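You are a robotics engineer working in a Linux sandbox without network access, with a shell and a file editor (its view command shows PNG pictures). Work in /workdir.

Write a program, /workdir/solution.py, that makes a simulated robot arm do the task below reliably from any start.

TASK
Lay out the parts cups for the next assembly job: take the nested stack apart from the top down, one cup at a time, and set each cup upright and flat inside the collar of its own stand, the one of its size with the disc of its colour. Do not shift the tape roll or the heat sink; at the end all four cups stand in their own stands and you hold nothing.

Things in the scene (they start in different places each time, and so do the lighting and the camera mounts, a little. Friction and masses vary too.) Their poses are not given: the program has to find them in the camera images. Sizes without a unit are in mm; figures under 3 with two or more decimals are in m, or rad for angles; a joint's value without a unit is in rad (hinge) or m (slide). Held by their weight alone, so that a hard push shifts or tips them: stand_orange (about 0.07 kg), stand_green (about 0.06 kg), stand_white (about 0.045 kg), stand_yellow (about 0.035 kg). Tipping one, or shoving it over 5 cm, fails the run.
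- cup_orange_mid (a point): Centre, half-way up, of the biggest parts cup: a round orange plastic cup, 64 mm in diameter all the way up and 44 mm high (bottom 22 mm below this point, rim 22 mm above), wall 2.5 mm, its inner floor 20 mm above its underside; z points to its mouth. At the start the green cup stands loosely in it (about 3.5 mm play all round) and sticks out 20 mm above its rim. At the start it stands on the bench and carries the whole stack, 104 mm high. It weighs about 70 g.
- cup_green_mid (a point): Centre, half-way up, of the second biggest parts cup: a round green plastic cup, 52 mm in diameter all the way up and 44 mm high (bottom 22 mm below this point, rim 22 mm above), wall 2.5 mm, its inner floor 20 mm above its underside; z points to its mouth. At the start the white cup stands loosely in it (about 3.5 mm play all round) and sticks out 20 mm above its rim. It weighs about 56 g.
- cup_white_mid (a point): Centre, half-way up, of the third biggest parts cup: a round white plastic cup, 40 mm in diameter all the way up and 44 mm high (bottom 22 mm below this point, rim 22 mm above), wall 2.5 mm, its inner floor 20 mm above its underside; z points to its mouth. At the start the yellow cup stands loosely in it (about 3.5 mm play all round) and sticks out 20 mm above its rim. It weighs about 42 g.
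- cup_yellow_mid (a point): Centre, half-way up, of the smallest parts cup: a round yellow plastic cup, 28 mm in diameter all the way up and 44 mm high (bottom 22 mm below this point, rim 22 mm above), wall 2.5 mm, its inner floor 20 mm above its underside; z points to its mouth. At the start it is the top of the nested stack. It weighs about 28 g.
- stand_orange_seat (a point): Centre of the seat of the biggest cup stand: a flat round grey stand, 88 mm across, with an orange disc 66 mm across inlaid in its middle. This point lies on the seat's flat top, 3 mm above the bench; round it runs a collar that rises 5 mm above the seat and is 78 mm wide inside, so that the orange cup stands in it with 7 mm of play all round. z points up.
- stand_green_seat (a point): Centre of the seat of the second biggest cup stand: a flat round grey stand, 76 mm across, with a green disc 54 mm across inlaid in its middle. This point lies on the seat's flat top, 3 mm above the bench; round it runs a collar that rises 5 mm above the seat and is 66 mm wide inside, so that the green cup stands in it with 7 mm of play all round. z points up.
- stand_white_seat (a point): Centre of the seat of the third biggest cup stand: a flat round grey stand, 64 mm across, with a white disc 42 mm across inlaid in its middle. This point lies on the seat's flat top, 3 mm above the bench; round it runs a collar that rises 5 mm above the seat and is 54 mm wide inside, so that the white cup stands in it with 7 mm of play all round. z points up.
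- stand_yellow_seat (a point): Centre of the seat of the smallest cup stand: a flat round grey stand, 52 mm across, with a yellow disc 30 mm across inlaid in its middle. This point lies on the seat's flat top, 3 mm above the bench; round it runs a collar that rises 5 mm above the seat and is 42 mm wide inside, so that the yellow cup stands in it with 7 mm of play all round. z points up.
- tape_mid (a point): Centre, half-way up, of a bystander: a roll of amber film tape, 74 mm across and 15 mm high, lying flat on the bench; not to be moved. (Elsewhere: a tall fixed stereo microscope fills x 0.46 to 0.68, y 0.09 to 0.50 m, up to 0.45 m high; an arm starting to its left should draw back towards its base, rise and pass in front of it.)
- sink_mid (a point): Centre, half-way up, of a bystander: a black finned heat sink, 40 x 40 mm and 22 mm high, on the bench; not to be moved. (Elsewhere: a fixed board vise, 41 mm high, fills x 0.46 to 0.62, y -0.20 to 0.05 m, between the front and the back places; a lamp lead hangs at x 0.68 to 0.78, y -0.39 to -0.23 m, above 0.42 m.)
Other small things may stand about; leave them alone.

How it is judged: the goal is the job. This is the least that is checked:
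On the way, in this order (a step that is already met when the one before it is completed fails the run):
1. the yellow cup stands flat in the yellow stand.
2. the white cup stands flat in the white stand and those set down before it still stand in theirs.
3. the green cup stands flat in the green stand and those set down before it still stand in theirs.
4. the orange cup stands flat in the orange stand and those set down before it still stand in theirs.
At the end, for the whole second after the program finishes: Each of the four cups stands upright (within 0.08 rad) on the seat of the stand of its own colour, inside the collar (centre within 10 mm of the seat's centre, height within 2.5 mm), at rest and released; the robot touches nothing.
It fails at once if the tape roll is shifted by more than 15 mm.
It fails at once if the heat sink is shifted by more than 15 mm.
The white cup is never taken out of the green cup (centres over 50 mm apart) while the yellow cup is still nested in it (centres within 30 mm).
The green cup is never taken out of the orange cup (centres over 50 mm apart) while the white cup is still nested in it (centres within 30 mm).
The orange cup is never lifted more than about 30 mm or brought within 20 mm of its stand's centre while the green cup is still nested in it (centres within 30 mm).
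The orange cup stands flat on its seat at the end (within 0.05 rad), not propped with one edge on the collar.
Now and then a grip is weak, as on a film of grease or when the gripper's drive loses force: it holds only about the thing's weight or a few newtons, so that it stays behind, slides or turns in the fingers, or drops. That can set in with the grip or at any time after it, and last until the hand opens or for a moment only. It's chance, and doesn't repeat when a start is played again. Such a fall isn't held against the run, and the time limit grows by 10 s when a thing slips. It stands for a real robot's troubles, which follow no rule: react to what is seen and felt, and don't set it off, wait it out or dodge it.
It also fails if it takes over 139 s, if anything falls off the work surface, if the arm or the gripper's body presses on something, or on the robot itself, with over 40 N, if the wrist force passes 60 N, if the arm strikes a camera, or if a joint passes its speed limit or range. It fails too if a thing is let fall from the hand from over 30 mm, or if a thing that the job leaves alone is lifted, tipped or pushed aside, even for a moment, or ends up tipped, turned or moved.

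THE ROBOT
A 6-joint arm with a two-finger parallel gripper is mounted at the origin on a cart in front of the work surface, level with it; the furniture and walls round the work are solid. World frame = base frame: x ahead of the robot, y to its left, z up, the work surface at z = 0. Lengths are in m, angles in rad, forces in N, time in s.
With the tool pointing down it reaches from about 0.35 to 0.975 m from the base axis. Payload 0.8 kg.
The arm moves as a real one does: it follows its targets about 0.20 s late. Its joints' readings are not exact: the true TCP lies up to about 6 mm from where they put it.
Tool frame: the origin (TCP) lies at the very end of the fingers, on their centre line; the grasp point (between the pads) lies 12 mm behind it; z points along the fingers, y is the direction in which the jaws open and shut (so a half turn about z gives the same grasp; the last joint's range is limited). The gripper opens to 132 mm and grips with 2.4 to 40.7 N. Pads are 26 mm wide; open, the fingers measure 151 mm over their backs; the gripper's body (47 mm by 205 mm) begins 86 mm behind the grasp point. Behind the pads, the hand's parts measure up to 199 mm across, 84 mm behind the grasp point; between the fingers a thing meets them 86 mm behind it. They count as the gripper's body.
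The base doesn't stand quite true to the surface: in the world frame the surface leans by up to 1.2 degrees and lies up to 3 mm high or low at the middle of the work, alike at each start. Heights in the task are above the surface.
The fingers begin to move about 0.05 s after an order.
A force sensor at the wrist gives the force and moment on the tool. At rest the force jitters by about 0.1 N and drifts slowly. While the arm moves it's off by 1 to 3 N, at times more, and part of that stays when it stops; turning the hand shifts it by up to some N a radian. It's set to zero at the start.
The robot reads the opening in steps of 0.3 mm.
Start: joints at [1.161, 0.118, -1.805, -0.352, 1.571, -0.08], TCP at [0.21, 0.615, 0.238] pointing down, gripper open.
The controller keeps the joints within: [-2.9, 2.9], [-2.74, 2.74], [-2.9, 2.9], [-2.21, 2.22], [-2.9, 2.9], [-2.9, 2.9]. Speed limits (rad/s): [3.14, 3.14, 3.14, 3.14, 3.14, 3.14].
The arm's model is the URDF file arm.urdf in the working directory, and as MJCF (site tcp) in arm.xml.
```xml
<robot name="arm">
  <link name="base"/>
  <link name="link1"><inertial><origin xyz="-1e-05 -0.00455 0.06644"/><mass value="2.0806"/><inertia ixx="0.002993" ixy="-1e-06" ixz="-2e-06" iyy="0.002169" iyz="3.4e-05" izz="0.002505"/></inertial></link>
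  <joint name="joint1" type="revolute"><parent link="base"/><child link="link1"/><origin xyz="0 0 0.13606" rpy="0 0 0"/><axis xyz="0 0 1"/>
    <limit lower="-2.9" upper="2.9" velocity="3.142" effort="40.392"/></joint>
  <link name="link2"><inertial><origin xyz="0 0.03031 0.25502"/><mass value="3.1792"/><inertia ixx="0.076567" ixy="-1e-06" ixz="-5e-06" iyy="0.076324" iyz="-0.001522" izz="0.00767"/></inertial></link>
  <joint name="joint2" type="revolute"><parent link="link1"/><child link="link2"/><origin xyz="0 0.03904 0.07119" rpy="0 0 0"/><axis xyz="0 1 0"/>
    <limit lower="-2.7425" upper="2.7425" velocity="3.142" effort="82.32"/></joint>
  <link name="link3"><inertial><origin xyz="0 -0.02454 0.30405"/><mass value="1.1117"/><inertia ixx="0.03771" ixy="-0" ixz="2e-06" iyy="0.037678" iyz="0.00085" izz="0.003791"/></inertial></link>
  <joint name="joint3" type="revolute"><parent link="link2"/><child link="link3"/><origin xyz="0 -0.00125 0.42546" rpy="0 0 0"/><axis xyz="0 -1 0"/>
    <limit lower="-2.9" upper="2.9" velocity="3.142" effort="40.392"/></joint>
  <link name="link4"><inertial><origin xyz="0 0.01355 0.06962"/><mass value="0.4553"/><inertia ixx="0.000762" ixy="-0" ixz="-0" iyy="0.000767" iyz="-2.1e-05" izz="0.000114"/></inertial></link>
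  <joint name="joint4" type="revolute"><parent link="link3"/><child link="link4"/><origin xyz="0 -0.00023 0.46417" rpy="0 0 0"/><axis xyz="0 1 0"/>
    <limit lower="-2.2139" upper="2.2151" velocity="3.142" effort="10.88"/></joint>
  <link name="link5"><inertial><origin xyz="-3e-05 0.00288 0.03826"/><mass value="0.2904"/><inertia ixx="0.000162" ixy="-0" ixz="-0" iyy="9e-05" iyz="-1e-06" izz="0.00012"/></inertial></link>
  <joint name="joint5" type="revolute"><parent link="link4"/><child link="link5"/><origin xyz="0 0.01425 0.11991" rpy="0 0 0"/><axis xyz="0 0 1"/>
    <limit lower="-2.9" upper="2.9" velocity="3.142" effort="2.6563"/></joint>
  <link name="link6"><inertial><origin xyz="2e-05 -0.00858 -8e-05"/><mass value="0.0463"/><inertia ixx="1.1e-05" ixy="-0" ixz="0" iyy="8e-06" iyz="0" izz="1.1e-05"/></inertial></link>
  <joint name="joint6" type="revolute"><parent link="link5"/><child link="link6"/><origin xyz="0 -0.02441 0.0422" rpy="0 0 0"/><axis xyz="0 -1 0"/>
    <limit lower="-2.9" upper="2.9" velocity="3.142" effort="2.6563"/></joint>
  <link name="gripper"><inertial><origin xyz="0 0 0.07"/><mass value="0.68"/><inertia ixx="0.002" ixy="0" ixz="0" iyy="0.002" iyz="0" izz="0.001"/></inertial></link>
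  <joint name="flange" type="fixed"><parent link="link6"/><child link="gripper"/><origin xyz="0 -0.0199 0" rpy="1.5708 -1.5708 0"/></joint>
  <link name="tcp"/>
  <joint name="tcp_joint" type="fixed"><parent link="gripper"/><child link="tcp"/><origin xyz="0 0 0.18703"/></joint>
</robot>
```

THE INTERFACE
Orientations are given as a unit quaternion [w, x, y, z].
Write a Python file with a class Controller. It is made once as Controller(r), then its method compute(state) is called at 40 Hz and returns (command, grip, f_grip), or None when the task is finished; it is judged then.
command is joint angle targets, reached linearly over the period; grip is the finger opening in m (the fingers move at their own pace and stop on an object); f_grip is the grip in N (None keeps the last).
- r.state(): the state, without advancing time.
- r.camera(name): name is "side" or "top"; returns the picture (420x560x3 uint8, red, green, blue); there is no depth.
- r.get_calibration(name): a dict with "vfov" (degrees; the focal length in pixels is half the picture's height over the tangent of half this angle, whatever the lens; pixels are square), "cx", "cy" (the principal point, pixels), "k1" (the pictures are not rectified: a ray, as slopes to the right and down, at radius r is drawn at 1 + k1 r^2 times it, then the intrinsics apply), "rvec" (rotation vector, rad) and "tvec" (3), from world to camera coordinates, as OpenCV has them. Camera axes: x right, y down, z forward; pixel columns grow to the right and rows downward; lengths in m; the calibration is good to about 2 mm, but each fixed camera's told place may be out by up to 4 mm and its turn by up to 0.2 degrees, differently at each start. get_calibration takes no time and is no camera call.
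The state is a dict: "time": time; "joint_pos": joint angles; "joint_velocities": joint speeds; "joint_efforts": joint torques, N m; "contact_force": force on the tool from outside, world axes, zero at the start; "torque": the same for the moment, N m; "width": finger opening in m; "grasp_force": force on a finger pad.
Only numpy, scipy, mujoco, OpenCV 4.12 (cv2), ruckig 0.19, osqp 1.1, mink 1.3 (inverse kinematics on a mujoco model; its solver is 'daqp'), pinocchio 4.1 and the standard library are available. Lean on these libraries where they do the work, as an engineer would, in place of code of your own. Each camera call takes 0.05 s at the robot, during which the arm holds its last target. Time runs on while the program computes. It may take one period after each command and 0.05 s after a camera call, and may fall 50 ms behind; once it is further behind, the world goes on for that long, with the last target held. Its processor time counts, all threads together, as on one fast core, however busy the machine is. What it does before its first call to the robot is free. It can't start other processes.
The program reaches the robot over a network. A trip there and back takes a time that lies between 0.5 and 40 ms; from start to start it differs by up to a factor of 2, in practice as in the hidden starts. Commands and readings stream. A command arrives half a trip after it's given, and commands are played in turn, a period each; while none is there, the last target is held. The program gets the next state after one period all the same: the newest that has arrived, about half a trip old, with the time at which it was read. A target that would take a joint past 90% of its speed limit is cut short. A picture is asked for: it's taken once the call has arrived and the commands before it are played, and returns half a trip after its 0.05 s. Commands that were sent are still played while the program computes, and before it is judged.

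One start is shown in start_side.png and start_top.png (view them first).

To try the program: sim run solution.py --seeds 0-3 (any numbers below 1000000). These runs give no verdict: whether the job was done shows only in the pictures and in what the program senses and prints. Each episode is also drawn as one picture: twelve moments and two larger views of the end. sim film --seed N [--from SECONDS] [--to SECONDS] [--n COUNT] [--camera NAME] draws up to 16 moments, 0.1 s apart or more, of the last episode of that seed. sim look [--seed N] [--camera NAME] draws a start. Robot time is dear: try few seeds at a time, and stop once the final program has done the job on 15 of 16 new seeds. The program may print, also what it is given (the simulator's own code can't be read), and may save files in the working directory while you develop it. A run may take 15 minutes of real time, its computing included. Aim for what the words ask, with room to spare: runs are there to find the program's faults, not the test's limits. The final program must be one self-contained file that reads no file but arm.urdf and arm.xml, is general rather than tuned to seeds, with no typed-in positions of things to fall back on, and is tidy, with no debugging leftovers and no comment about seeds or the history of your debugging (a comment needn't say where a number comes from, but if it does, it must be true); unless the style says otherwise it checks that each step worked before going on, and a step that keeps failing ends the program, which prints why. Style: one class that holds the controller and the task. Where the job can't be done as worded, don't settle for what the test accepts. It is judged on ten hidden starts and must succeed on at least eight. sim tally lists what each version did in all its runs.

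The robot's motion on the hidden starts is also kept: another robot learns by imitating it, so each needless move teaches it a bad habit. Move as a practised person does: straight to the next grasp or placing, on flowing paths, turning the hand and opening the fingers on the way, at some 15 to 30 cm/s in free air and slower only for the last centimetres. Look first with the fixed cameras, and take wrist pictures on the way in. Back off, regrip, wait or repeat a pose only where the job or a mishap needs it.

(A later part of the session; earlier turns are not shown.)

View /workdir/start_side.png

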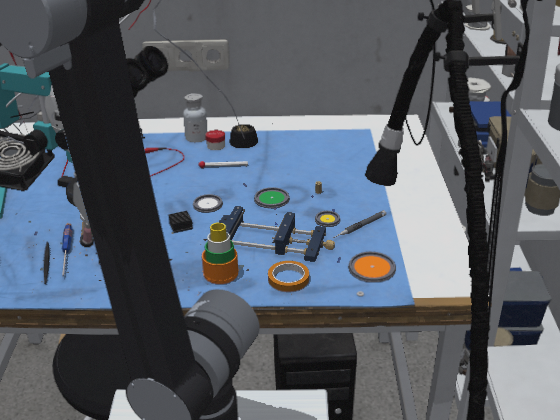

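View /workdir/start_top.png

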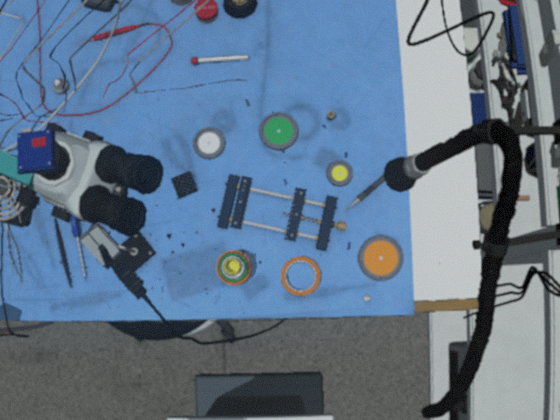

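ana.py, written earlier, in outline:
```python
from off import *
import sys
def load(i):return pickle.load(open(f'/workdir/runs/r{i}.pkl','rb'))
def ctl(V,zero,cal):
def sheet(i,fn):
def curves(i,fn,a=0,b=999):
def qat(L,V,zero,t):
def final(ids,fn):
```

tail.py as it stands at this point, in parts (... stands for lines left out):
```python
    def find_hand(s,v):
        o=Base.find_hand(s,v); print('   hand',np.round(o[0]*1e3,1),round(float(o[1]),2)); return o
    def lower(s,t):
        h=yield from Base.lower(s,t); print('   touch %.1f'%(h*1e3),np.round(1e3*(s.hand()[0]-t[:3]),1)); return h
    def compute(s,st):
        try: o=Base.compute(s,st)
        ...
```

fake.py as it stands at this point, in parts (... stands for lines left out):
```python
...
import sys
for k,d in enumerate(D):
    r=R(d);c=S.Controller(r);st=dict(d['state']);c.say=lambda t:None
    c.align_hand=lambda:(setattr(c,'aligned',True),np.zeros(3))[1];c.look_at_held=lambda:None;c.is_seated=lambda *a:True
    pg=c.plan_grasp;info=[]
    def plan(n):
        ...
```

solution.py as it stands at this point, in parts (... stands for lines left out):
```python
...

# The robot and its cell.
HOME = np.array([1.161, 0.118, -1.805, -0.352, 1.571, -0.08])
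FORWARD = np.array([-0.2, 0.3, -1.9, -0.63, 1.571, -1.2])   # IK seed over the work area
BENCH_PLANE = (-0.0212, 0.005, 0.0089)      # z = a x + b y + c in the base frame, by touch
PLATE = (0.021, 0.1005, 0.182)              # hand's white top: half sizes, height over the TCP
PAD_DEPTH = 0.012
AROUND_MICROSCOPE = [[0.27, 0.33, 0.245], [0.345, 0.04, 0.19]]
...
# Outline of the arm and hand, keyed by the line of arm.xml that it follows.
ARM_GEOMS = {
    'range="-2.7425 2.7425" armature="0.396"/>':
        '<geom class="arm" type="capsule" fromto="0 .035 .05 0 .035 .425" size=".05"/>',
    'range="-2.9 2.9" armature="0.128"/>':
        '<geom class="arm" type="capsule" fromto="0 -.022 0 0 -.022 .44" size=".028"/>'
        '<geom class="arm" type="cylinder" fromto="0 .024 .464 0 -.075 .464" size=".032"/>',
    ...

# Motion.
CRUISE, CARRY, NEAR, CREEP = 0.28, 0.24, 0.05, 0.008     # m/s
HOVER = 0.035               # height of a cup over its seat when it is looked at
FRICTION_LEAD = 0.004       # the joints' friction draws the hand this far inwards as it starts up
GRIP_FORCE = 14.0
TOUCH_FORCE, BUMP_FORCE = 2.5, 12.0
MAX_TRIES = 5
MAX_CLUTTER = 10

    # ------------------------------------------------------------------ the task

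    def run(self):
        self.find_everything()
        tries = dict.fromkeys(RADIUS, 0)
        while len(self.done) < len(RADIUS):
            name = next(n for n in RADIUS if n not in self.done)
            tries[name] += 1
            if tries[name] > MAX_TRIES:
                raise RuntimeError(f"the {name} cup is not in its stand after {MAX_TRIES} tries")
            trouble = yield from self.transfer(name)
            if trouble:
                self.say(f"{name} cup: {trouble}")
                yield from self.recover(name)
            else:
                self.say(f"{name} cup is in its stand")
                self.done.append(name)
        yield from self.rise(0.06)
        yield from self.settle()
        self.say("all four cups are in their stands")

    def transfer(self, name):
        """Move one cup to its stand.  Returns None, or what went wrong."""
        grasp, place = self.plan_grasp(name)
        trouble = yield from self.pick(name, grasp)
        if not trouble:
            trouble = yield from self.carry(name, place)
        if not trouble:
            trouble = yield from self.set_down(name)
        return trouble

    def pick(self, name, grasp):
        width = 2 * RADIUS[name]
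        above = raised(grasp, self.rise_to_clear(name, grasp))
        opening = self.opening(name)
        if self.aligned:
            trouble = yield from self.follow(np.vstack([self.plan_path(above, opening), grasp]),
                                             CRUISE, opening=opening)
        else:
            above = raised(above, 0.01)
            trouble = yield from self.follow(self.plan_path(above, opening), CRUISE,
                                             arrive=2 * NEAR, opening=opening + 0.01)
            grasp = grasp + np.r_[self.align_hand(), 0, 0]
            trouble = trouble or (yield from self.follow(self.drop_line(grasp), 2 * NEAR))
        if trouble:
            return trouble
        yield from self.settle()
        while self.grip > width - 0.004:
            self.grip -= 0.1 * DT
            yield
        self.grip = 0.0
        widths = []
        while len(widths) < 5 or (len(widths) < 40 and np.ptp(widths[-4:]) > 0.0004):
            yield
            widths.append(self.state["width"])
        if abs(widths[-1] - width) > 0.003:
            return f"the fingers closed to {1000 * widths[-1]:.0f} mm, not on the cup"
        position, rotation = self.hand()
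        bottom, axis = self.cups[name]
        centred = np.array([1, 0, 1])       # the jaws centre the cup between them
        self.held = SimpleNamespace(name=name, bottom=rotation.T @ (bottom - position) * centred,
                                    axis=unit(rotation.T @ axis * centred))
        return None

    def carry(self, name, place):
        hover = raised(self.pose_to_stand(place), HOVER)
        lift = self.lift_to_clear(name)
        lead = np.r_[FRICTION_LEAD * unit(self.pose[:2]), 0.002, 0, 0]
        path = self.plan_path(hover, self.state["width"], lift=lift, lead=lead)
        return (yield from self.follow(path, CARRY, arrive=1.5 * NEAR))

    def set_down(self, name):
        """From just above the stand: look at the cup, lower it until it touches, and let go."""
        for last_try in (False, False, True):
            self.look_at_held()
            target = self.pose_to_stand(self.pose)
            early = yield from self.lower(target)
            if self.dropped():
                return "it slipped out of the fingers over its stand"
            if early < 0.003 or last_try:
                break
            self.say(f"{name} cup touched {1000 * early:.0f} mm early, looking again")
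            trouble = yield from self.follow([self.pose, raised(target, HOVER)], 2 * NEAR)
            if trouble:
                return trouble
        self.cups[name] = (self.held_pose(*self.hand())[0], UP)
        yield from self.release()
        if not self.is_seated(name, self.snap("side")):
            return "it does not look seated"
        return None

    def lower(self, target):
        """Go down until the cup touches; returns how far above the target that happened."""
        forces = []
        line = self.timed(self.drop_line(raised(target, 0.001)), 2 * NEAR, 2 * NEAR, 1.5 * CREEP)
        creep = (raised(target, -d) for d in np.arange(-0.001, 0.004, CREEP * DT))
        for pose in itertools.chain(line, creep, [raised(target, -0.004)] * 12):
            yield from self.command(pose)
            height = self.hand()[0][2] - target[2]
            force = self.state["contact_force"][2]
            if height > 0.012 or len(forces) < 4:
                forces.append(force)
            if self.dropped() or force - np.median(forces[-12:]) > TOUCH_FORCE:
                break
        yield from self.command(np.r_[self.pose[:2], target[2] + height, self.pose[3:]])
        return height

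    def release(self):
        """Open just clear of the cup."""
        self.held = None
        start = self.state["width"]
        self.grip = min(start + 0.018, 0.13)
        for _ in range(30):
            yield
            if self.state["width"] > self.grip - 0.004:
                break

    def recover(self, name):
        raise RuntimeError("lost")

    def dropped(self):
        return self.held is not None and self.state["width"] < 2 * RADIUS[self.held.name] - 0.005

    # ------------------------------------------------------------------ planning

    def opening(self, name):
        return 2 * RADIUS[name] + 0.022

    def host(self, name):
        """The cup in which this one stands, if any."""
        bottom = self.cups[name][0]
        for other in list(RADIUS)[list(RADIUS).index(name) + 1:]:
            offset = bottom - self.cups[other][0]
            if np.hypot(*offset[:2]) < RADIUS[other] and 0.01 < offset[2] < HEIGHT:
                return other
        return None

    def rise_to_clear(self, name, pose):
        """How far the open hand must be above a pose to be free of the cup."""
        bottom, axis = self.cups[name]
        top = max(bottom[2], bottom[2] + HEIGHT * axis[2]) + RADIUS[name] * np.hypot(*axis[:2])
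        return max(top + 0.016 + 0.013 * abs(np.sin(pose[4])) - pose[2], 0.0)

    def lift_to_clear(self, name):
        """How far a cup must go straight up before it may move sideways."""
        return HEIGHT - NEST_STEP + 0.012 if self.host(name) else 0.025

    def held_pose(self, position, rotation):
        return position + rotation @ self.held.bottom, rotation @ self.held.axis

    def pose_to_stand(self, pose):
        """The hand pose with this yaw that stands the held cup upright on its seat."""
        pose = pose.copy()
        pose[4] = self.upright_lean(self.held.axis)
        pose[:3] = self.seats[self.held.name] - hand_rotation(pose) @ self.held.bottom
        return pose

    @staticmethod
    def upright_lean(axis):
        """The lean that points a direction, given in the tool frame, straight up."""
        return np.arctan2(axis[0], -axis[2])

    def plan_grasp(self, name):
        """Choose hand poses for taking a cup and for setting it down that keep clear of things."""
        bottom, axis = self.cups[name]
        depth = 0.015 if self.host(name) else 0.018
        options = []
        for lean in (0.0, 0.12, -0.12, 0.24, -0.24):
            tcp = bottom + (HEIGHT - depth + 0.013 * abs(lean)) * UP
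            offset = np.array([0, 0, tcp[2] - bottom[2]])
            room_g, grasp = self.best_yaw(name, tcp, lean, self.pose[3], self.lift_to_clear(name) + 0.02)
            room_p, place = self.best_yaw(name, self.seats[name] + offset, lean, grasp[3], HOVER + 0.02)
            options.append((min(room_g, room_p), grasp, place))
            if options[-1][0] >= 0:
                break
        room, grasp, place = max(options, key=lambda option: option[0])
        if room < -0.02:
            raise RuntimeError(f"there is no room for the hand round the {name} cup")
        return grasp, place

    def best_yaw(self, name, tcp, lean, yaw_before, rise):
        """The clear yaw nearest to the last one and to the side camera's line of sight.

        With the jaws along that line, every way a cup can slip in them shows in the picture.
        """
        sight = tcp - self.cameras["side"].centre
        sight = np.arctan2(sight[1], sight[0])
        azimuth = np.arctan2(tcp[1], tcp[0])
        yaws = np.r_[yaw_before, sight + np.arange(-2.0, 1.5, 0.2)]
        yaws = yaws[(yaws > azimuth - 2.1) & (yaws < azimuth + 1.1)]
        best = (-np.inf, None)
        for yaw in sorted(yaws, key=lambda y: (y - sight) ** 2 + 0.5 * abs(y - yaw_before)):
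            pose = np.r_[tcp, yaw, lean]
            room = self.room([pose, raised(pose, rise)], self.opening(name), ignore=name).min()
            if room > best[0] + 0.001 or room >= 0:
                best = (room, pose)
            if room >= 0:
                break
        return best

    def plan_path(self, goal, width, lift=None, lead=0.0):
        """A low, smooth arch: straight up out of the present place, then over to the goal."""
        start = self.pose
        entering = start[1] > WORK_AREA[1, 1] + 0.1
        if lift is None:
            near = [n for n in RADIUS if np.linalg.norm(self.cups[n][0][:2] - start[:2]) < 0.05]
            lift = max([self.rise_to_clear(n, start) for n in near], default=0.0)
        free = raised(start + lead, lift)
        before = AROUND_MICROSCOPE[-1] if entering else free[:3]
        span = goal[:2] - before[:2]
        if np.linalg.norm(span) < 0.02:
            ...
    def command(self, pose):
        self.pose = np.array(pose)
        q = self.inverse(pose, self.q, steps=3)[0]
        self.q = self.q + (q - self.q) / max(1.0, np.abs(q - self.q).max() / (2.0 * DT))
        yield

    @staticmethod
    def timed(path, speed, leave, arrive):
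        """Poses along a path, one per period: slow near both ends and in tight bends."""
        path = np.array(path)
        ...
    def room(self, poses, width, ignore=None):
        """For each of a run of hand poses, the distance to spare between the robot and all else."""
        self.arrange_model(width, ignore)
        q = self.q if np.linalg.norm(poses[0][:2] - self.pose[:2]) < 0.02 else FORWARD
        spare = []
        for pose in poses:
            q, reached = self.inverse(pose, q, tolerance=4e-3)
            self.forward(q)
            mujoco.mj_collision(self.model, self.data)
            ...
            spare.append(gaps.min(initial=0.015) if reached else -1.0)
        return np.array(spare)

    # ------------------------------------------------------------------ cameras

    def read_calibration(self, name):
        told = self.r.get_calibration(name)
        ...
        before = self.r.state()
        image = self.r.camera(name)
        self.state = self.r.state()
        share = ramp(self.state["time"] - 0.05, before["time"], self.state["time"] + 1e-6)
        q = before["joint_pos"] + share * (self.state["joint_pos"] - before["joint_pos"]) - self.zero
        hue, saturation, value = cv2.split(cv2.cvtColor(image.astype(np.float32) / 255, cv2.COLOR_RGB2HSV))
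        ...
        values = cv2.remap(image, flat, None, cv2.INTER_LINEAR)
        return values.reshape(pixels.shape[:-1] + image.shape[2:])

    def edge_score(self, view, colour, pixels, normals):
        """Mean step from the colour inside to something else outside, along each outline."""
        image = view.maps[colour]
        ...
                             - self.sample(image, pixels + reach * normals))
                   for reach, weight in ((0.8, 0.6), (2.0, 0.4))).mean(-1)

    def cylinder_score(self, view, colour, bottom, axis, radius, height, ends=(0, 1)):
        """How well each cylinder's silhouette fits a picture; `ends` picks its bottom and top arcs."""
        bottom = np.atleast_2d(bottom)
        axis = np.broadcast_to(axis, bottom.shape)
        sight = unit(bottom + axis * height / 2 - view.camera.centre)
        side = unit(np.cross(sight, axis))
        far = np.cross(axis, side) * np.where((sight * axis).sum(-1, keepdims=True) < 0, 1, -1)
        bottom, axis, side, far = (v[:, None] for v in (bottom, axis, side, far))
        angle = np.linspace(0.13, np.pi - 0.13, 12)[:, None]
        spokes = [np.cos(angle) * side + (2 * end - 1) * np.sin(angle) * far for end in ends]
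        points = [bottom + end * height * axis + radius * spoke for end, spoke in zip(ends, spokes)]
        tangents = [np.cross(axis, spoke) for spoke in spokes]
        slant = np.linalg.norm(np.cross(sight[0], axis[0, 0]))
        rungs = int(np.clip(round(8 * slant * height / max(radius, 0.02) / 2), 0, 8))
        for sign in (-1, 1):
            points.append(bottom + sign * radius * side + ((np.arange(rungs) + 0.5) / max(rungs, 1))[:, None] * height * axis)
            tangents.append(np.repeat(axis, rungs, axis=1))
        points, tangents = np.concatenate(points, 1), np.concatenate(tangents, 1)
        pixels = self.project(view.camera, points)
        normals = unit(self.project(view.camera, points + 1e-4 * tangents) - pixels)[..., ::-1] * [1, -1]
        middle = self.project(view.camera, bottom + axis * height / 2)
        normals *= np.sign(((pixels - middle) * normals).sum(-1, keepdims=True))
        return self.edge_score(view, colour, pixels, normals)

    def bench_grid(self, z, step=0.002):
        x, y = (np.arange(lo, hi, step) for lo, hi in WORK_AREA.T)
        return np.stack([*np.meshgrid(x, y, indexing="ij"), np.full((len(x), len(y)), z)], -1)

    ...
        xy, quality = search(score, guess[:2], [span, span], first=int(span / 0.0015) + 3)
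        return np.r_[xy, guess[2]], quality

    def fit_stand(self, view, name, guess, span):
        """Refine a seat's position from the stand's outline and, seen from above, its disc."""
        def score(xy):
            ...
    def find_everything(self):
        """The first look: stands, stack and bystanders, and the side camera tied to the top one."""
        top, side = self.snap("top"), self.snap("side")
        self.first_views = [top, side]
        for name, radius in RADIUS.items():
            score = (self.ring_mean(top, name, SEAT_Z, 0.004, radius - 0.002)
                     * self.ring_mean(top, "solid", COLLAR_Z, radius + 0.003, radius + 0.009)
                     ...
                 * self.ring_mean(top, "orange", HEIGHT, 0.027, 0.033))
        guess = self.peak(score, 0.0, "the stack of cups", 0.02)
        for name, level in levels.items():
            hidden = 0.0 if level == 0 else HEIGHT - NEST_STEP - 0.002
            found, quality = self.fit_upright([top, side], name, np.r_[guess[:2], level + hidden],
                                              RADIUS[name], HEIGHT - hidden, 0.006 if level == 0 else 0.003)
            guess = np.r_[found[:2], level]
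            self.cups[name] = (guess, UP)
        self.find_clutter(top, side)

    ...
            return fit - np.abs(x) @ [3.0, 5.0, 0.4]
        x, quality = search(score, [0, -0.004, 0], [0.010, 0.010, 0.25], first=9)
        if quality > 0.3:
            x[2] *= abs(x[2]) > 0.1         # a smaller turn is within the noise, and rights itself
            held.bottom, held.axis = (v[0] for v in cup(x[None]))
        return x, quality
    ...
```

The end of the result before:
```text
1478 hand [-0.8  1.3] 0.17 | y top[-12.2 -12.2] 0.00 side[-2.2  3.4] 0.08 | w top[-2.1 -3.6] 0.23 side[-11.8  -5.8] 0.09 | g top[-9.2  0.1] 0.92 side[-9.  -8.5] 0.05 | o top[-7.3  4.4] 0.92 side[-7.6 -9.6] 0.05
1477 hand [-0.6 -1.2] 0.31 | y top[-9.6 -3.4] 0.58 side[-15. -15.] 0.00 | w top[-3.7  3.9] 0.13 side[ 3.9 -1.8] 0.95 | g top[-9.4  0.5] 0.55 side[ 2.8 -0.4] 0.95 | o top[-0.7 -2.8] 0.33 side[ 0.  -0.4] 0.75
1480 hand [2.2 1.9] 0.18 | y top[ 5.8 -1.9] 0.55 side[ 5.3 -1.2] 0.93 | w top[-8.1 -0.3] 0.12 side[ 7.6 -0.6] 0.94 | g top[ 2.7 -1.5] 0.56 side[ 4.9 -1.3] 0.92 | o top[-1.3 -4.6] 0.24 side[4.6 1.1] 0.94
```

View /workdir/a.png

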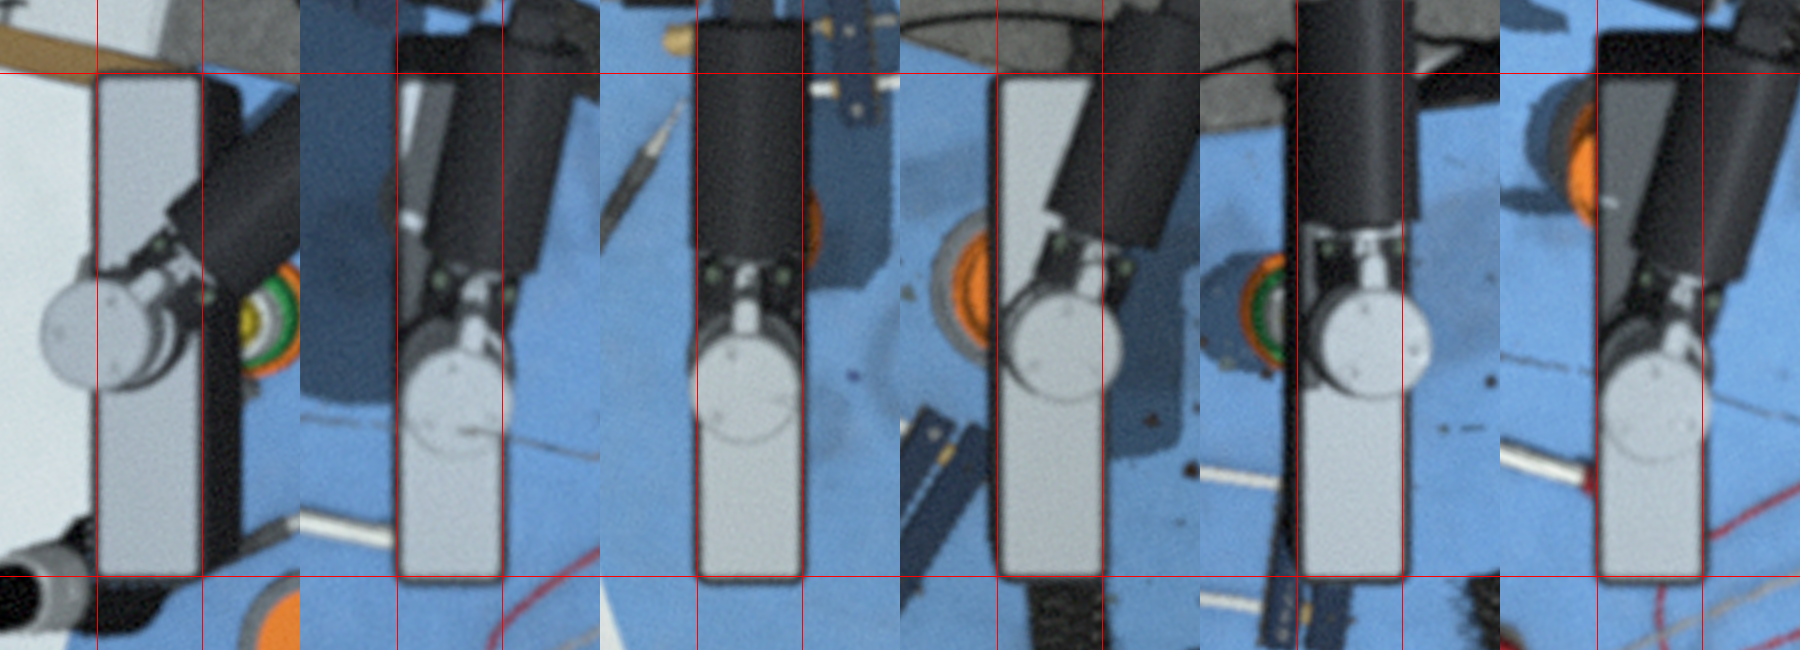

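```bash
cd /workdir; python - <<'E'
from ana import *
for i in(1477,1480):
    L,VV,zero,cal=load(i);prev=None
    for k,l in enumerate(L):
        if l[4] and not prev:
            p0=l[3];rad=S.unit(p0[:2]);P=np.array([m[3] for m in L[k:k+45]])-p0
            print(l[4],[(h,round(1e3*float(P[np.argmax(P[:,2]>h/1e3),:2]@rad),1),round(1e3*float(np.cross(np.r_[rad,0],P[np.argmax(P[:,2]>h/1e3)])[2]),1)) for h in(.5,5,12,18,24,30)])
        prev=l[4]
    # plate size from views in which both ends show
L,VV,zero,cal=load(1478);c,v=ctl(VV[2],zero,cal);V=[(c,v)]
log,pics,cal=pickle.load(open('data/probe1172.pkl','rb'))
for st,tp,sd in(pics[3],pics[7]):
    c=S.Controller(R({'state':pics[0][0],'ctop':cal['top'],'cside':cal['side'],'top':[tp]}));v=c.snap('top');v.q=st['joint_pos']-c.zero;V.append((c,v))
for c,v in V:
    p,Rm=c.forward(v.q);x,q=c.find_hand(v);y=np.arange(-.115,.115,.0001);X,Y=np.meshgrid(np.linspace(-.012,.012,9),y)
    b=cv2.remap(v.maps['bright'],c.project(v.camera,p+x+np.stack([X,Y,0*X-.182],-1)@Rm.T).astype(np.float32),None,cv2.INTER_LINEAR).mean(1);g=b[30:]-b[:-30];yy=y[15:-15]
    print(yy[:300][g[:300].argmax()],yy[-300:][g[-300:].argmin()])
E
```

```text
yellow [(0.5, -2.1, 0.1), (5, -2.4, 0.1), (12, -0.6, -0.2), (18, 1.4, -0.4), (24, 2.2, -0.4), (30, 3.5, -0.5)]
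white [(0.5, -2.4, 0.3), (5, -2.8, 0.4), (12, -1.0, 0.2), (18, 1.1, -0.0), (24, 1.8, -0.1), (30, 1.9, -0.1)]
green [(0.5, -2.7, 0.5), (5, -3.3, 0.1), (12, -1.4, -0.2), (18, 0.8, -0.2), (24, 1.8, -0.3), (30, 3.5, -0.4)]
orange [(0.5, -2.9, 0.6), (5, -3.3, 0.5), (12, -1.5, 0.4), (18, -0.1, 0.5), (24, -0.0, 0.7), (30, -1.2, 0.9)]
yellow [(0.5, -2.8, 0.4), (5, -1.8, 0.4), (12, 0.4, 0.1), (18, 1.3, 0.0), (24, 2.1, 0.0), (30, 2.3, -0.1)]
white [(0.5, -3.2, 0.4), (5, -2.1, -0.0), (12, 0.1, -0.3), (18, 1.4, -0.4), (24, 1.7, -0.4), (30, 3.6, -0.4)]
green [(0.5, -3.7, 0.7), (5, -2.5, 0.7), (12, -0.2, 0.6), (18, 1.0, 0.4), (24, 1.3, 0.3), (30, 2.4, 0.5)]
orange [(0.5, -3.1, 0.1), (5, -3.6, 0.4), (12, -0.2, 0.1), (18, 0.7, -0.1), (24, 1.7, -0.2), (30, 3.6, -0.1)]
-0.09889999999999954 0.10020000000000616
-0.09809999999999952 0.10040000000000616
-0.09829999999999953 0.10030000000000615
```

```bash
cd /workdir; cat > patch.py <<'E'
s=open('solution.py').read()
def between(a,b,new):
    global s
    i=s.index(a);j=s.index(b,i);s=s[:i]+new+s[j:]
def rep(a,b):
    global s
    assert s.count(a)==1,(a,s.count(a));s=s.replace(a,b)
E
python - <<'E'
exec(open('patch.py').read())
rep("0.1005, 0.182","0.0993, 0.182")
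rep("HOVER = 0.035               # height of a cup over its seat when it is looked at\n","HOVER, LOOK = 0.042, 0.028  # a cup comes straight down from HOVER and is looked at near LOOK\nPICTURE_AGE = 0.065         # s, when a camera call returns\n")
rep("TOUCH_FORCE, BUMP_FORCE = 2.5, 12.0","TOUCH_FORCE, BUMP_FORCE = 1.6, 12.0")
rep('self.state["time"] - 0.05,','self.state["time"] - PICTURE_AGE,')
rep('''fromto="0 .035 .05 0 .035 .425" size=".05"/>',''','''fromto="0 .035 .05 0 .035 .425" size=".05"/>'
        '<geom class="arm" type="cylinder" fromto="0 -.05 .425 0 .13 .425" size=".06"/>',''')
between("    def run(self):","    def dropped(self):",'''    def run(self):
        self.find_everything()
        tries = dict.fromkeys(RADIUS, 0)
        while len(self.done) < len(RADIUS):
            name = self.next_cup()
            tries[name] += 1
            if tries[name] > MAX_TRIES:
                raise RuntimeError(f"the {name} cup is not in its stand after {MAX_TRIES} tries")
            trouble = yield from self.transfer(name)
            if trouble:
                self.say(f"moving the {name} cup: {trouble}")
                yield from self.recover(self.next_cup())
            else:
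                self.say(f"the {name} cup is set down")
        self.say("all four cups are in their stands")

    def next_cup(self):
        return next(name for name in RADIUS if name not in self.done)

    def transfer(self, name):
        """Move one cup to its stand.  Returns None, or what went wrong."""
        grasp, place = self.plan_grasp(name)
        trouble = ((yield from self.reach(name, grasp))
                   or (yield from self.take(name))
                   or (yield from self.carry(name, place))
                   or (yield from self.set_down(name)))
        if not trouble and len(self.done) == len(RADIUS):
            yield from self.rise(0.07)
            yield from self.settle(0.008)
            trouble = self.check_done(self.snap("side"))
        return trouble

    def reach(self, name, grasp):
        """Bring the open fingers round a cup."""
        above = raised(grasp, self.rise_to_clear(name, grasp))
        opening = self.opening(name)
        if self.aligned:
            path = np.vstack([self.plan_path(above, opening), grasp])
            return (yield from self.follow(path, CRUISE, opening=opening))
        path = np.vstack([self.plan_path(raised(above, 0.02), opening), above])
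        trouble = yield from self.follow(path, CRUISE, arrive=2 * NEAR, opening=opening + 0.01)
        if trouble:
            return trouble
        grasp = grasp + np.r_[self.align_hand(), 0, 0]
        return (yield from self.follow(self.drop_line(grasp), 2 * NEAR))

    def take(self, name):
        """Close on the cup.  The arm is still meanwhile, which is the time for a picture."""
        width = 2 * RADIUS[name]
        yield from self.settle(0.002)
        while self.grip > width:
            self.grip -= 0.1 * DT
            yield
        self.grip = 0.0
        yield
        if self.done:
            trouble = self.check_done(self.snap("side"))
            if trouble:
                return trouble
        else:
            self.align_hand()
        widths = []
        while len(widths) < 3 or (len(widths) < 40 and np.ptp(widths[-3:]) > 0.0004):
            yield
            widths.append(self.state["width"])
        if abs(widths[-1] - width) > 0.003:
            return f"the fingers closed to {1000 * widths[-1]:.0f} mm, not on the cup"
        self.held = self.in_hand(name, *self.hand())
        return None

    def carry(self, name, place):
        """Lift the cup clear and bring it down over its stand."""
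        target = self.pose_to_stand(self.held, place[3])
        lead = np.r_[FRICTION_LEAD * unit(self.pose[:2]), 0.002, 0, 0]
        path = self.plan_path(raised(target, HOVER), self.state["width"], self.lift_to_clear(name), lead)
        return (yield from self.follow(np.vstack([path, raised(target, LOOK)]), CARRY, arrive=1.5 * NEAR))

    def set_down(self, name):
        """From just above the stand: look at the cup, lower it until it touches, and let go."""
        self.look_at_held()
        target = self.pose_to_stand(self.held, self.pose[3])
        early = yield from self.lower(target)
        if self.dropped():
            return "it slipped out of the fingers over its stand"
        self.cups[name] = (self.seats[name], UP)
        yield from self.release()
        if early is None:
            return "it was not felt to touch its seat"
        if abs(early) > 0.004:
            return f"it touched {1000 * early:+.0f} mm from the height of its seat"
        self.done.append(name)
        return None

    def lower(self, target):
        """Go down until the cup touches; returns how far above the target that was, or None."""
        forces = []
        line = self.timed(self.drop_line(raised(target, 0.001)), 2 * NEAR, 2 * NEAR, 1.5 * CREEP)
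        creep = (raised(target, -d) for d in np.arange(-0.001, 0.005, CREEP * DT))
        for pose in itertools.chain(line, creep, [raised(target, -0.005)] * 12):
            yield from self.command(pose)
            height = self.hand()[0][2] - target[2]
            force = self.state["contact_force"][2]
            if height > 0.010 or len(forces) < 4:
                forces.append(force)
            noise = 1.5 * ramp(height, 0.003, 0.012)        # the reading is rougher while still fast
            if self.dropped() or force - np.median(forces[-12:]) > TOUCH_FORCE + noise:
                yield from self.command(np.r_[self.pose[:2], target[2] + height, self.pose[3:]])
                return height
        return None

    def release(self):
        """Open just clear of the cup."""
        self.held = None
        self.grip = min(self.state["width"] + 0.018, 0.13)
        for _ in range(30):
            yield
            if self.state["width"] > self.grip - 0.008:
                break

    def check_done(self, view):
        """Strike off a cup that the side picture shows not to be seated, and say so."""
        for name in self.done:
            seat = self.seats[name]
            outline = seat + np.array([[0, s * RADIUS[name], z] for s in (-1, 1) for z in (0.02, 0.05)])
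            if self.in_sight(view.camera, view.q, outline).all():
                found, quality = self.fit_rim(view, name, seat, 0.012)
                if quality < 0.45 or np.linalg.norm(found - seat) > 0.009:
                    self.done.remove(name)
                    return f"the {name} cup does not look seated"
        return None

    def recover(self, name):
        """After a mishap: get the hand free and find out where the cup is now."""
        if self.held and not self.dropped():
            raise RuntimeError(f"the arm is blocked with the {name} cup in the hand")
        last_seen = self.held_pose(*self.hand())[0] if self.held else self.cups[name][0]
        if self.state["width"] > 0.01 and self.grip == 0:
            yield from self.release()
        self.held = None
        self.grip = max(self.grip, self.opening(name))
        bottom = self.cups[name][0]
        rise = max(self.rise_to_clear(n, self.pose) for n in self.cups_near(self.pose) + [name]) + 0.03
        still_there = np.linalg.norm((last_seen - bottom)[:2]) < 0.01 and np.linalg.norm(bottom - self.seats[name]) > 0.03
        if still_there and self.cups[name][1][2] > 0.99:
            yield from self.rise(rise)
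            yield from self.settle(0.005)
            found, quality = self.fit_rim(self.snap("side"), name, bottom, 0.007)
            if quality > 0.65:
                self.say(f"the {name} cup stayed behind")
                self.cups[name] = (found, UP)
                return
        yield from self.survey(name, last_seen)

    def survey(self, name, last_seen):
        """Stand aside for both cameras and search for a cup, first near where it was last."""
        places = self.bench_grid(0.025, step=0.035).reshape(-1, 3)
        chance = np.exp(-np.sum((places - last_seen)[:, :2] ** 2, axis=1) / (2 * 0.07 ** 2)) + 0.003
        for _ in range(3):
            pose, seen = self.best_viewpoint(places, chance)
            yield from self.follow(self.plan_path(pose, self.grip), CRUISE, arrive=2 * NEAR)
            yield from self.settle(0.01)
            found = None
            for _ in range(8):      # until two looks agree that it has come to rest
                views = [self.snap("top"), self.snap("side")]
                before, found = found, self.locate(name, views, found)
                if found is None or (before and np.linalg.norm(self.middle(*found) - self.middle(*before)) < 0.003):
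                    break
                yield
            if found:
                self.update_scene(name, found, views)
                return
            chance[seen] *= 0.01
        raise RuntimeError(f"cannot find the {name} cup")

    def update_scene(self, name, found, views):
        """Take in a cup's new pose, and whatever its fall has moved."""
        self.cups[name] = bottom, axis = found
        for other, radius in RADIUS.items():
            if other not in self.done:
                seat, quality = self.fit_stand(views[0], other, self.seats[other], 0.02)
                if quality > 0.9:
                    self.seats[other] = seat
            if other != name and other not in self.done:
                standing, quality = self.fit_nested(views, other, self.cups[other][0], 0.012)
                if quality > 0.55:
                    self.cups[other] = (standing, UP)
        offset = bottom - self.seats[name]
        if np.hypot(*offset[:2]) < 0.005 and abs(offset[2]) < 0.003 and axis[2] > np.cos(0.1):
            self.say(f"the {name} cup stands in its stand")
            self.done.append(name)
        else:
            self.say(f"found the {name} cup at {np.round(bottom, 3)}, "
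                     f"{np.degrees(np.arccos(axis[2])):.0f} degrees from upright")

''')
between("    def held_pose(self","    def plan_path(",'''    def cups_near(self, pose):
        return [name for name, cup in self.cups.items() if np.linalg.norm(self.middle(*cup)[:2] - pose[:2]) < 0.06]

    @staticmethod
    def middle(bottom, axis):
        return bottom + axis * HEIGHT / 2

    def in_hand(self, name, position, rotation):
        """A cup's pose in the tool frame, once the jaws have centred it between them."""
        bottom, axis = self.cups[name]
        centred = np.array([1, 0, 1])
        return SimpleNamespace(name=name, bottom=rotation.T @ (bottom - position) * centred,
                               axis=unit(rotation.T @ axis * centred))

    def held_pose(self, position, rotation):
        return position + rotation @ self.held.bottom, rotation @ self.held.axis

    def pose_to_stand(self, held, yaw):
        """The hand pose with this yaw that stands a held cup upright on its seat."""
        pose = np.array([0, 0, 0, yaw, np.arctan2(held.axis[0], -held.axis[2])])
        pose[:3] = self.seats[held.name] - hand_rotation(pose) @ held.bottom
        return pose

    def grasps(self, name):
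        """Ways to take a cup, the better first; each is a list of poses that differ only in yaw."""
        bottom, axis = self.cups[name]
        tilt = np.arccos(axis[2])
        if tilt < 0.25:
            depth = 0.015 if self.host(name) else 0.018
            for lean in (0.0, 0.12, -0.12, 0.24, -0.24):
                tcp = bottom + axis * (HEIGHT - depth + 0.013 * abs(lean))
                yield [np.r_[tcp, yaw, lean] for yaw in self.yaws(tcp, self.pose[3])]
            return
        # A tipped cup is taken across its axis, from the mouth's side, and righted by leaning back.
        lowest = min(bottom[2], bottom[2] + HEIGHT * axis[2]) - RADIUS[name] * np.sin(tilt)
        heading = np.arctan2(axis[1], axis[0]) + np.pi / 2
        yaws = sorted(heading + np.pi * np.arange(-3, 2), key=lambda yaw: abs(yaw - self.pose[3]))
        for share, along, yaw in itertools.product((0.5, 0.4, 0.6, 0.3, 0.7), (0.029, 0.038), yaws):
            if self.within_wrist_range(bottom, yaw):
                lean = share * tilt * np.sign(np.cos(yaw - heading))
                pad = bottom + along * axis
                pad[2] = max(pad[2], max(lowest, 0) + 0.004 + PAD_DEPTH * np.cos(lean) + 0.013 * abs(np.sin(lean)))
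                pose = np.r_[pad, yaw, lean]
                pose[:3] += PAD_DEPTH * hand_rotation(pose)[:, 2]
                yield [pose]

    @staticmethod
    def within_wrist_range(point, yaw):
        return -4.2 < yaw - np.arctan2(point[1], point[0]) < 1.1

    def yaws(self, point, yaw_before):
        """Yaws in order of nearness to the last one and to the side camera's line of sight.

        With the jaws along that line, every way a cup can slip in them shows in the picture.
        """
        sight = point - self.cameras["side"].centre
        sight = np.arctan2(sight[1], sight[0])
        yaws = [yaw for yaw in np.r_[yaw_before, sight + np.arange(-4.0, 1.5, 0.2)]
                if self.within_wrist_range(point, yaw)]
        return sorted(yaws, key=lambda yaw: abs(np.sin(yaw - sight)) * abs(yaw - sight) + 0.5 * abs(yaw - yaw_before))

    def first_clear(self, name, poses, rise):
        """The first pose with room for the open hand, there and above it, or else the roomiest."""
        best = (-np.inf, None)
        for pose in poses:
            room = self.room([pose, raised(pose, rise)], self.opening(name), ignore=name).min()
            if room >= 0:
                return room, pose
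            if room > best[0] + 0.001:
                best = (room, pose)
        return best

    def plan_grasp(self, name):
        """Choose hand poses for taking a cup and for setting it down that keep clear of things."""
        best = (-0.012, None, None)
        for poses in self.grasps(name):
            room_to_take, grasp = self.first_clear(name, poses[:14], self.lift_to_clear(name) + 0.02)
            if room_to_take <= best[0]:
                continue
            held = self.in_hand(name, grasp[:3], hand_rotation(grasp))
            places = [self.pose_to_stand(held, yaw) for yaw in self.yaws(self.seats[name], grasp[3])]
            room_to_place, place = self.first_clear(name, places if abs(places[0][4]) > 0.3 else places[:14], HOVER + 0.015)
            if min(room_to_take, room_to_place) > best[0]:
                best = (min(room_to_take, room_to_place), grasp, place)
            if best[0] >= 0:
                break
        if best[1] is None:
            raise RuntimeError(f"there is no way for the hand to take the {name} cup and stand it up")
        return best[1:]

    def best_viewpoint(self, places, chance):
        """A nearby hand pose that leaves the likely places open to both cameras, and which those are."""
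        best = (-np.inf, None, None)
        for x, y in itertools.product((0.36, 0.46, 0.58, 0.70), (0.01, -0.08, -0.17)):
            pose = np.array([x, y, 0.2, np.clip(self.pose[3], -0.5, 0.3), 0.0])
            if self.room([pose], self.grip)[0] >= 0:
                q = self.data.qpos.copy()
                seen = np.all([self.in_sight(camera, q, places) for camera in self.cameras.values()], axis=0)
                merit = chance[seen].sum() / chance.sum() - 0.5 * np.linalg.norm(pose[:3] - self.pose[:3])
                if merit > best[0]:
                    best = (merit, pose, seen)
        return best[1:]

''')
rep('''            near = [n for n in RADIUS if np.linalg.norm(self.cups[n][0][:2] - start[:2]) < 0.05]
            lift = max([self.rise_to_clear(n, start) for n in near], default=0.0)
        free = raised(start + lead, lift)
''','''            lift = max([self.rise_to_clear(name, start) for name in self.cups_near(start)], default=0.0)
        column = [raised(start + lead, lift + more) for more in (0, 0.015, 0.03)]
        free = column[np.minimum(self.room(column, width), 0).round(3).argmax()]
''')
rep('''        q = self.q if np.linalg.norm(poses[0][:2] - self.pose[:2]) < 0.02 else FORWARD
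''','''        q = self.q
        if np.abs(poses[0] - self.pose)[[0, 1, 3, 4]].max() > 0.02:
            azimuth = np.arctan2(poses[0][1], poses[0][0])
            q = np.r_[azimuth, REACHING, np.clip(azimuth - poses[0][3] - np.pi / 2, -2.8, 2.8)]
''')
rep("FORWARD = np.array([-0.2, 0.3, -1.9, -0.63, 1.571, -1.2])   # IK seed over the work area","REACHING = (0.3, -1.9, -0.63, 1.571)        # joints 2 to 5 over the bench, to start the IK from")
rep('''    # ------------------------------------------------------------------ cameras
''','''    def in_sight(self, camera, q, points):
        """Which points the robot, at these joint angles, leaves open to a camera."""
        self.forward(q)
        robot_only, hit = np.array([1, 0, 0, 0, 0, 0], np.uint8), np.zeros(1, np.int32)
        rays = points - camera.centre
        blocked_at = np.array([mujoco.mj_ray(self.model, self.data, camera.centre, ray, robot_only, 1, -1, hit)
                               for ray in rays])
        return (blocked_at < 0) | (blocked_at > 1)

    # ------------------------------------------------------------------ cameras
''')
between("    def edge_score(","    def bench_grid(",'''    def cylinder_score(self, view, colour, bottom, axis, radius, height, ends=(0, 1)):
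        """The mean step from a colour inside each cylinder's silhouette to another outside it.

        `ends` picks the bottom arc (0) and the top arc (1); the two sides always count.
        """
        axis = np.broadcast_to(axis, bottom.shape)
        sight = unit(bottom + axis * height / 2 - view.camera.centre)
        side = unit(np.cross(sight, axis))
        far = np.cross(axis, side) * np.where((sight * axis).sum(-1, keepdims=True) < 0, 1, -1)
        bottom, axis, side, far = (v[:, None] for v in (bottom, axis, side, far))
        angle, rung = np.linspace(0, np.pi, 13)[:, None], np.linspace(0, height, 7)[:, None]
        curves = [bottom + end * height * axis + radius * (np.cos(angle) * side + (2 * end - 1) * np.sin(angle) * far)
                  for end in ends]
        curves += [bottom + sign * radius * side + rung * axis for sign in (-1, 1)]
        curves = [self.project(view.camera, curve) for curve in curves]
        pixels = np.concatenate([(curve[:, 1:] + curve[:, :-1]) / 2 for curve in curves], 1)
        chords = np.concatenate([np.diff(curve, axis=1) for curve in curves], 1)
        normals = unit(chords)[..., ::-1] * [1, -1]
        centre = self.project(view.camera, bottom + axis * height / 2)
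        normals *= np.sign(((pixels - centre) * normals).sum(-1, keepdims=True))
        image = view.maps[colour]
        steps = sum(weight * (self.sample(image, pixels - reach * normals) - self.sample(image, pixels + reach * normals))
                    for reach, weight in ((0.8, 0.6), (2.0, 0.4)))
        return np.average(steps, axis=1, weights=np.linalg.norm(chords, axis=-1))

''')
rep('''    def fit_stand(''','''    def fit_rim(self, view, name, bottom, span):
        """Where an upright cup stands, from its upper part alone."""
        found, quality = self.fit_upright([view], name, bottom + (HEIGHT - NEST_STEP) * UP, RADIUS[name],
                                          NEST_STEP, span, ends=(1,))
        return np.r_[found[:2], bottom[2]], quality

    def fit_nested(self, views, name, bottom, span):
        """Where a cup of the stack stands, from the part of it that sticks out."""
        hidden = HEIGHT - NEST_STEP - 0.002 if bottom[2] > NEST_STEP / 2 else 0.0
        found, quality = self.fit_upright(views, name, bottom + hidden * UP, RADIUS[name], HEIGHT - hidden, span)
        return np.r_[found[:2], bottom[2]], quality

    def fit_stand(''')
between("            hidden = 0.0 if level == 0","            self.cups[name] = (guess, UP)",'''            guess = self.fit_nested([top, side], name, np.r_[guess[:2], level], 0.003 if level else 0.006)[0]
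''')
rep("        self.first_views = [top, side]\n","        self.first_views = [top, side]\n")
i=s.index("            x[2] *= abs(x[2]) > 0.1");s=s[:i]+'''            x[1:] *= [x[1] < -0.0035, abs(x[2]) > 0.12]     # less is within the noise, and harmless
            held.bottom, held.axis = (v[0] for v in cup(x[None]))
        return x, quality

    def locate(self, name, views, near=None):
        """A cup's pose, however it lies, from both pictures; None if it is not to be seen."""
        radius = RADIUS[name]

        def score(centres, axes):
            return np.mean([self.cylinder_score(view, name, centres - axes * HEIGHT / 2, axes, radius, HEIGHT)
                            for view in views], axis=0)

        def refine(centre, axis):
            across = np.linalg.svd(axis[None])[2][1:]
            x = np.r_[centre, 0, 0]
            for scale in (1, 1, 0.6, 0.4, 0.25):
                x, quality = search(lambda p: score(p[:, :3], unit(axis + p[:, 3:] @ across)), x,
                                    scale * np.array([0.003, 0.003, 0.003, 0.15, 0.15]), first=3, rounds=1)
            return quality, x[:3], unit(axis + x[3:] @ across)

        if near:
            fits = [refine(self.middle(*near), near[1])]
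        if not near or fits[0][0] < 0.45:
            angles = [(0, 0)] + [(tilt, turn) for tilt, n in ((0.5, 6), (1.05, 10), (np.pi / 2, 16))
                                 for turn in np.arange(n if tilt < 1.5 else n // 2) * 2 * np.pi / n]
            axes = Rotation.from_euler("yz", angles).apply(UP)
            shifts = np.array(list(itertools.product((-0.005, 0, 0.005), repeat=3)))
            starts = []
            for blob in self.colour_blobs(name, views):
                values = score(np.tile(blob + shifts, (len(axes), 1)), np.repeat(axes, len(shifts), axis=0))
                starts += [(row.max(), blob + shifts[row.argmax()], axis)
                           for row, axis in zip(values.reshape(len(axes), -1), axes)]
            fits = [refine(*start[1:]) for start in sorted(starts, key=lambda start: -start[0])[:4]]
        quality, centre, axis = max(fits, key=lambda fit: fit[0], default=(0, None, None))
        if quality < 0.42:
            return None
        axis = self.towards_mouth(name, views, centre, axis)
        return centre - axis * HEIGHT / 2, axis

    def colour_blobs(self, name, views):
        """The few places where both pictures show a cup-sized patch of its colour."""
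        patches = []
        for view in views:
            size = 0.4 * RADIUS[name] * view.camera.focal / np.linalg.norm(view.camera.centre - self.seats[name])
            inner, outer = (cv2.GaussianBlur(view.maps[name], (0, 0), k * size) for k in (1.5, 4.0))
            patches.append(np.maximum(inner - outer, 0))
        grid = np.stack([self.bench_grid(z, step=0.004) for z in np.arange(0.014, 0.11, 0.004)])
        score = np.prod([self.sample(patch, self.project(view.camera, grid)) for patch, view in zip(patches, views)], 0)
        grid, score, blobs = grid.reshape(-1, 3), score.ravel(), []
        while len(blobs) < 5 and score.max() > 0.01:
            blobs.append(grid[score.argmax()])
            score[np.linalg.norm(grid - blobs[-1], axis=1) < 0.025] = 0
        return blobs

    def towards_mouth(self, name, views, centre, axis):
        """The axis turned to point at the open end, which shows a rim and a hollow."""
        return axis * np.sign(axis[2])
'''
open('solution.py','w').write(s)
t=open('tail.py').read().replace("print('   touch %.1f'%(h*1e3),","print('   touch',h and round(h*1e3,1),")
t=t.replace("    def lower(","    def fit_rim(s,v,n,b,sp):\n        o=Base.fit_rim(s,v,n,b,sp); print('   rim',n,np.round((o[0]-b)[:2]*1e3,1),round(float(o[1]),2)); return o\n    def lower(")
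open('tail.py','w').write(t)
f=open('fake.py').read().replace("c.is_seated=lambda *a:True","c.check_done=lambda *a:None;c.snap0=c.snap");open('fake.py','w').write(f)
E
python off.py | grep -v '^  '; python fake.py
```

```text
0.17 [[0.1, -0.1], [-0.1, -0.0], [-0.1, 0.2], [-0.0, -0.2]] [0.94, 0.92, 0.93, 0.91] [[-0.2, 0.8], [-0.0, -0.2], [-0.5, 0.5]]
0.17 [[0.3, -0.1], [-0.4, -0.2], [0.1, 0.3], [0.4, 0.0]] [0.95, 0.93, 0.93, 0.87] [[1.4, -0.2], [0.8, 0.5], [-0.1, 0.8]]
0.16 [[-0.9, 0.2], [0.7, 0.6], [0.2, -0.1], [-0.0, -0.2]] [0.91, 0.92, 0.83, 0.92] [[-0.4, -0.7], [-1.0, -0.8], [-0.5, -1.2]]
0.16 [[0.0, -0.1], [0.2, 0.2], [-0.7, 0.1], [0.4, -0.6]] [0.9, 0.93, 0.92, 0.92] [[-2.7, -0.2], [-3.9, 0.6], [-2.6, 0.1]]
0.16 [[0.1, 0.3], [-0.3, -0.1], [0.5, 0.3], [0.0, -0.2]] [0.9, 0.89, 0.94, 0.93] [[-5.1, 3.3], [-5.0, 1.8], [-2.5, 0.9]]
0.16 [[-0.2, -0.6], [0.6, 0.8], [-0.1, -0.2], [0.1, 0.2]] [0.81, 0.76, 0.65, 0.83] [[-1.4, 2.1], [-1.3, 0.9], [-1.5, 0.4]]
0.16 [[0.9, -0.3], [-0.1, 0.1], [-0.2, -0.2], [-0.4, 0.5]] [0.87, 0.69, 0.85, 0.87] [[-3.0, 0.6], [-2.7, 1.2], [-1.7, 0.1]]
0.16 [[-0.5, 0.3], [1.3, -0.5], [0.7, -0.1], [-0.8, 0.1]] [0.65, 0.52, 0.68, 0.94] [[-2.6, 0.4], [-0.8, 0.3], [-1.4, 1.0]]
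0.16 [[-0.1, -0.1], [1.1, 0.1], [-0.2, -0.2], [-0.3, -0.1]] [0.85, 0.81, 0.85, 0.9] [[-2.7, -2.8], [-1.9, -1.4], [-0.7, -1.3]]
0.15 [[0.5, 0.3], [0.5, 0.2], [1.0, 0.1], [-1.3, -0.2]] [0.77, 0.79, 0.81, 0.9] [[-3.0, 1.6], [-2.8, 1.6], [-1.7, 1.7]]
0.15 [[-0.5, 0.1], [-0.2, -0.1], [0.4, -0.3], [0.2, 0.1]] [0.89, 0.85, 0.77, 0.86] [[-2.6, -2.6], [-5.4, -2.7], [-2.5, -1.9]]
0.16 [[-0.1, 0.5], [-0.2, -0.1], [0.2, 0.5], [-0.2, -0.6]] [0.67, 0.74, 0.63, 0.77] [[-1.3, -1.1], [0.2, -1.1], [-0.7, -0.6]]
0 [0.44 0.04] t=26.5 ['yellow', 'white', 'green', 'orange'] cpu [0.18 0.03] med 0.0001 qd [0.8 0.7 0.6 0.5 0.2 1.4] [([-0.33, 0.0], np.float64(-0.09)), ([-0.09, 0.0], np.float64(0.42)), ([0.12, 0.0], np.float64(0.12)), ([0.72, -0.12], np.float64(0.31))]
1 [ 0.62 -0.19] t=30.0 ['yellow', 'white', 'green', 'orange'] cpu [0.16 0.12 0.12] med 0.0001 qd [0.8 0.6 0.6 0.5 0.  1. ] [([0.23, 0.0], np.float64(0.23)), ([0.43, 0.0], np.float64(0.3)), ([0.43, 0.0], np.float64(0.21)), ([-0.97, 0.0], np.float64(-0.29))]
2 [0.69 0.06] t=27.2 ['yellow', 'white', 'green', 'orange'] cpu [0.17 0.04] med 0.0001 qd [0.8 1.  0.7 0.6 0.  1. ] [([-0.09, 0.0], np.float64(0.44)), ([0.31, 0.0], np.float64(0.31)), ([0.31, 0.0], np.float64(0.12)), ([-0.09, 0.0], np.float64(-0.09))]
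3 [ 0.7  -0.08] t=28.2 ['yellow', 'white', 'green', 'orange'] cpu [0.18 0.05 0.03 0.03] med 0.0001 qd [0.8 0.9 0.7 0.5 0.1 0.9] [([-0.09, 0.12], np.float64(-0.09)), ([-0.09, 0.12], np.float64(-0.56)), ([-0.09, 0.0], np.float64(-0.09)), ([-0.09, 0.0], np.float64(-0.09))]
4 [ 0.45 -0.26] t=26.3 ['yellow', 'white', 'green', 'orange'] cpu [0.17 0.11] med 0.0001 qd [0.8 0.8 0.7 0.4 0.  0.8] [([-0.18, 0.0], np.float64(-0.18)), ([-0.18, 0.0], np.float64(-0.18)), ([-0.18, 0.0], np.float64(-0.18)), ([-0.18, 0.0], np.float64(-0.77))]
5 [0.68 0.06] t=27.9 ['yellow', 'white', 'green', 'orange'] cpu [0.17] med 0.0001 qd [0.8 0.6 0.5 0.5 0.  1. ] [([-0.33, 0.0], np.float64(-0.1)), ([0.23, 0.0], np.float64(0.23)), ([0.43, 0.0], np.float64(0.11)), ([0.43, 0.0], np.float64(0.3))]
6 [ 0.44 -0.27] t=27.1 ['yellow', 'white', 'green', 'orange'] cpu [0.18] med 0.0001 qd [0.8 1.  0.7 0.6 0.  0.9] [([-0.09, 0.0], np.float64(-0.09)), ([-0.09, 0.0], np.float64(-0.09)), ([-0.09, 0.0], np.float64(-0.09)), ([0.51, 0.0], np.float64(0.43))]
7 [0.44 0.03] t=28.3 ['yellow', 'white', 'green', 'orange'] cpu [0.21 0.1  0.12] med 0.0001 qd [0.8 0.9 0.6 0.5 0.3 0.9] [([-0.07, 0.12], np.float64(-0.74)), ([-0.07, 0.12], np.float64(-0.07)), ([-0.07, 0.12], np.float64(-0.07)), ([-0.07, 0.0], np.float64(-0.07))]
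8 [ 0.44 -0.26] t=27.4 ['yellow', 'white', 'green', 'orange'] cpu [0.16 0.03] med 0.0001 qd [0.8 0.9 0.7 0.5 0.4 0.9] [([-0.1, 0.0], np.float64(-0.1)), ([-0.1, 0.12], np.float64(-0.1)), ([-0.1, 0.0], np.float64(-0.1)), ([-0.1, 0.0], np.float64(0.41))]
9 [0.45 0.02] t=28.8 ['yellow', 'white', 'green', 'orange'] cpu [0.16 0.05] med 0.0001 qd [0.8 0.6 0.5 0.5 0.  1.3] [([-0.33, 0.0], np.float64(-0.33)), ([0.25, 0.0], np.float64(0.25)), ([0.45, 0.0], np.float64(0.33)), ([0.45, 0.0], np.float64(0.32))]
10 [ 0.69 -0.07] t=27.8 ['yellow', 'white', 'green', 'orange'] cpu [0.17] med 0.0001 qd [0.8 0.9 0.7 0.5 0.  0.9] [([-0.11, 0.0], np.float64(0.42)), ([0.29, 0.0], np.float64(0.29)), ([0.29, 0.0], np.float64(0.11)), ([0.11, 0.0], np.float64(0.11))]
11 [0.67 0.06] t=27.5 ['yellow', 'white', 'green', 'orange'] cpu [0.17 0.07] med 0.0001 qd [0.8 1.  0.7 0.7 0.  1. ] [([-0.09, 0.0], np.float64(-0.09)), ([-0.09, 0.0], np.float64(0.43)), ([0.31, 0.0], np.float64(0.31)), ([0.31, 0.0], np.float64(0.31))]
```

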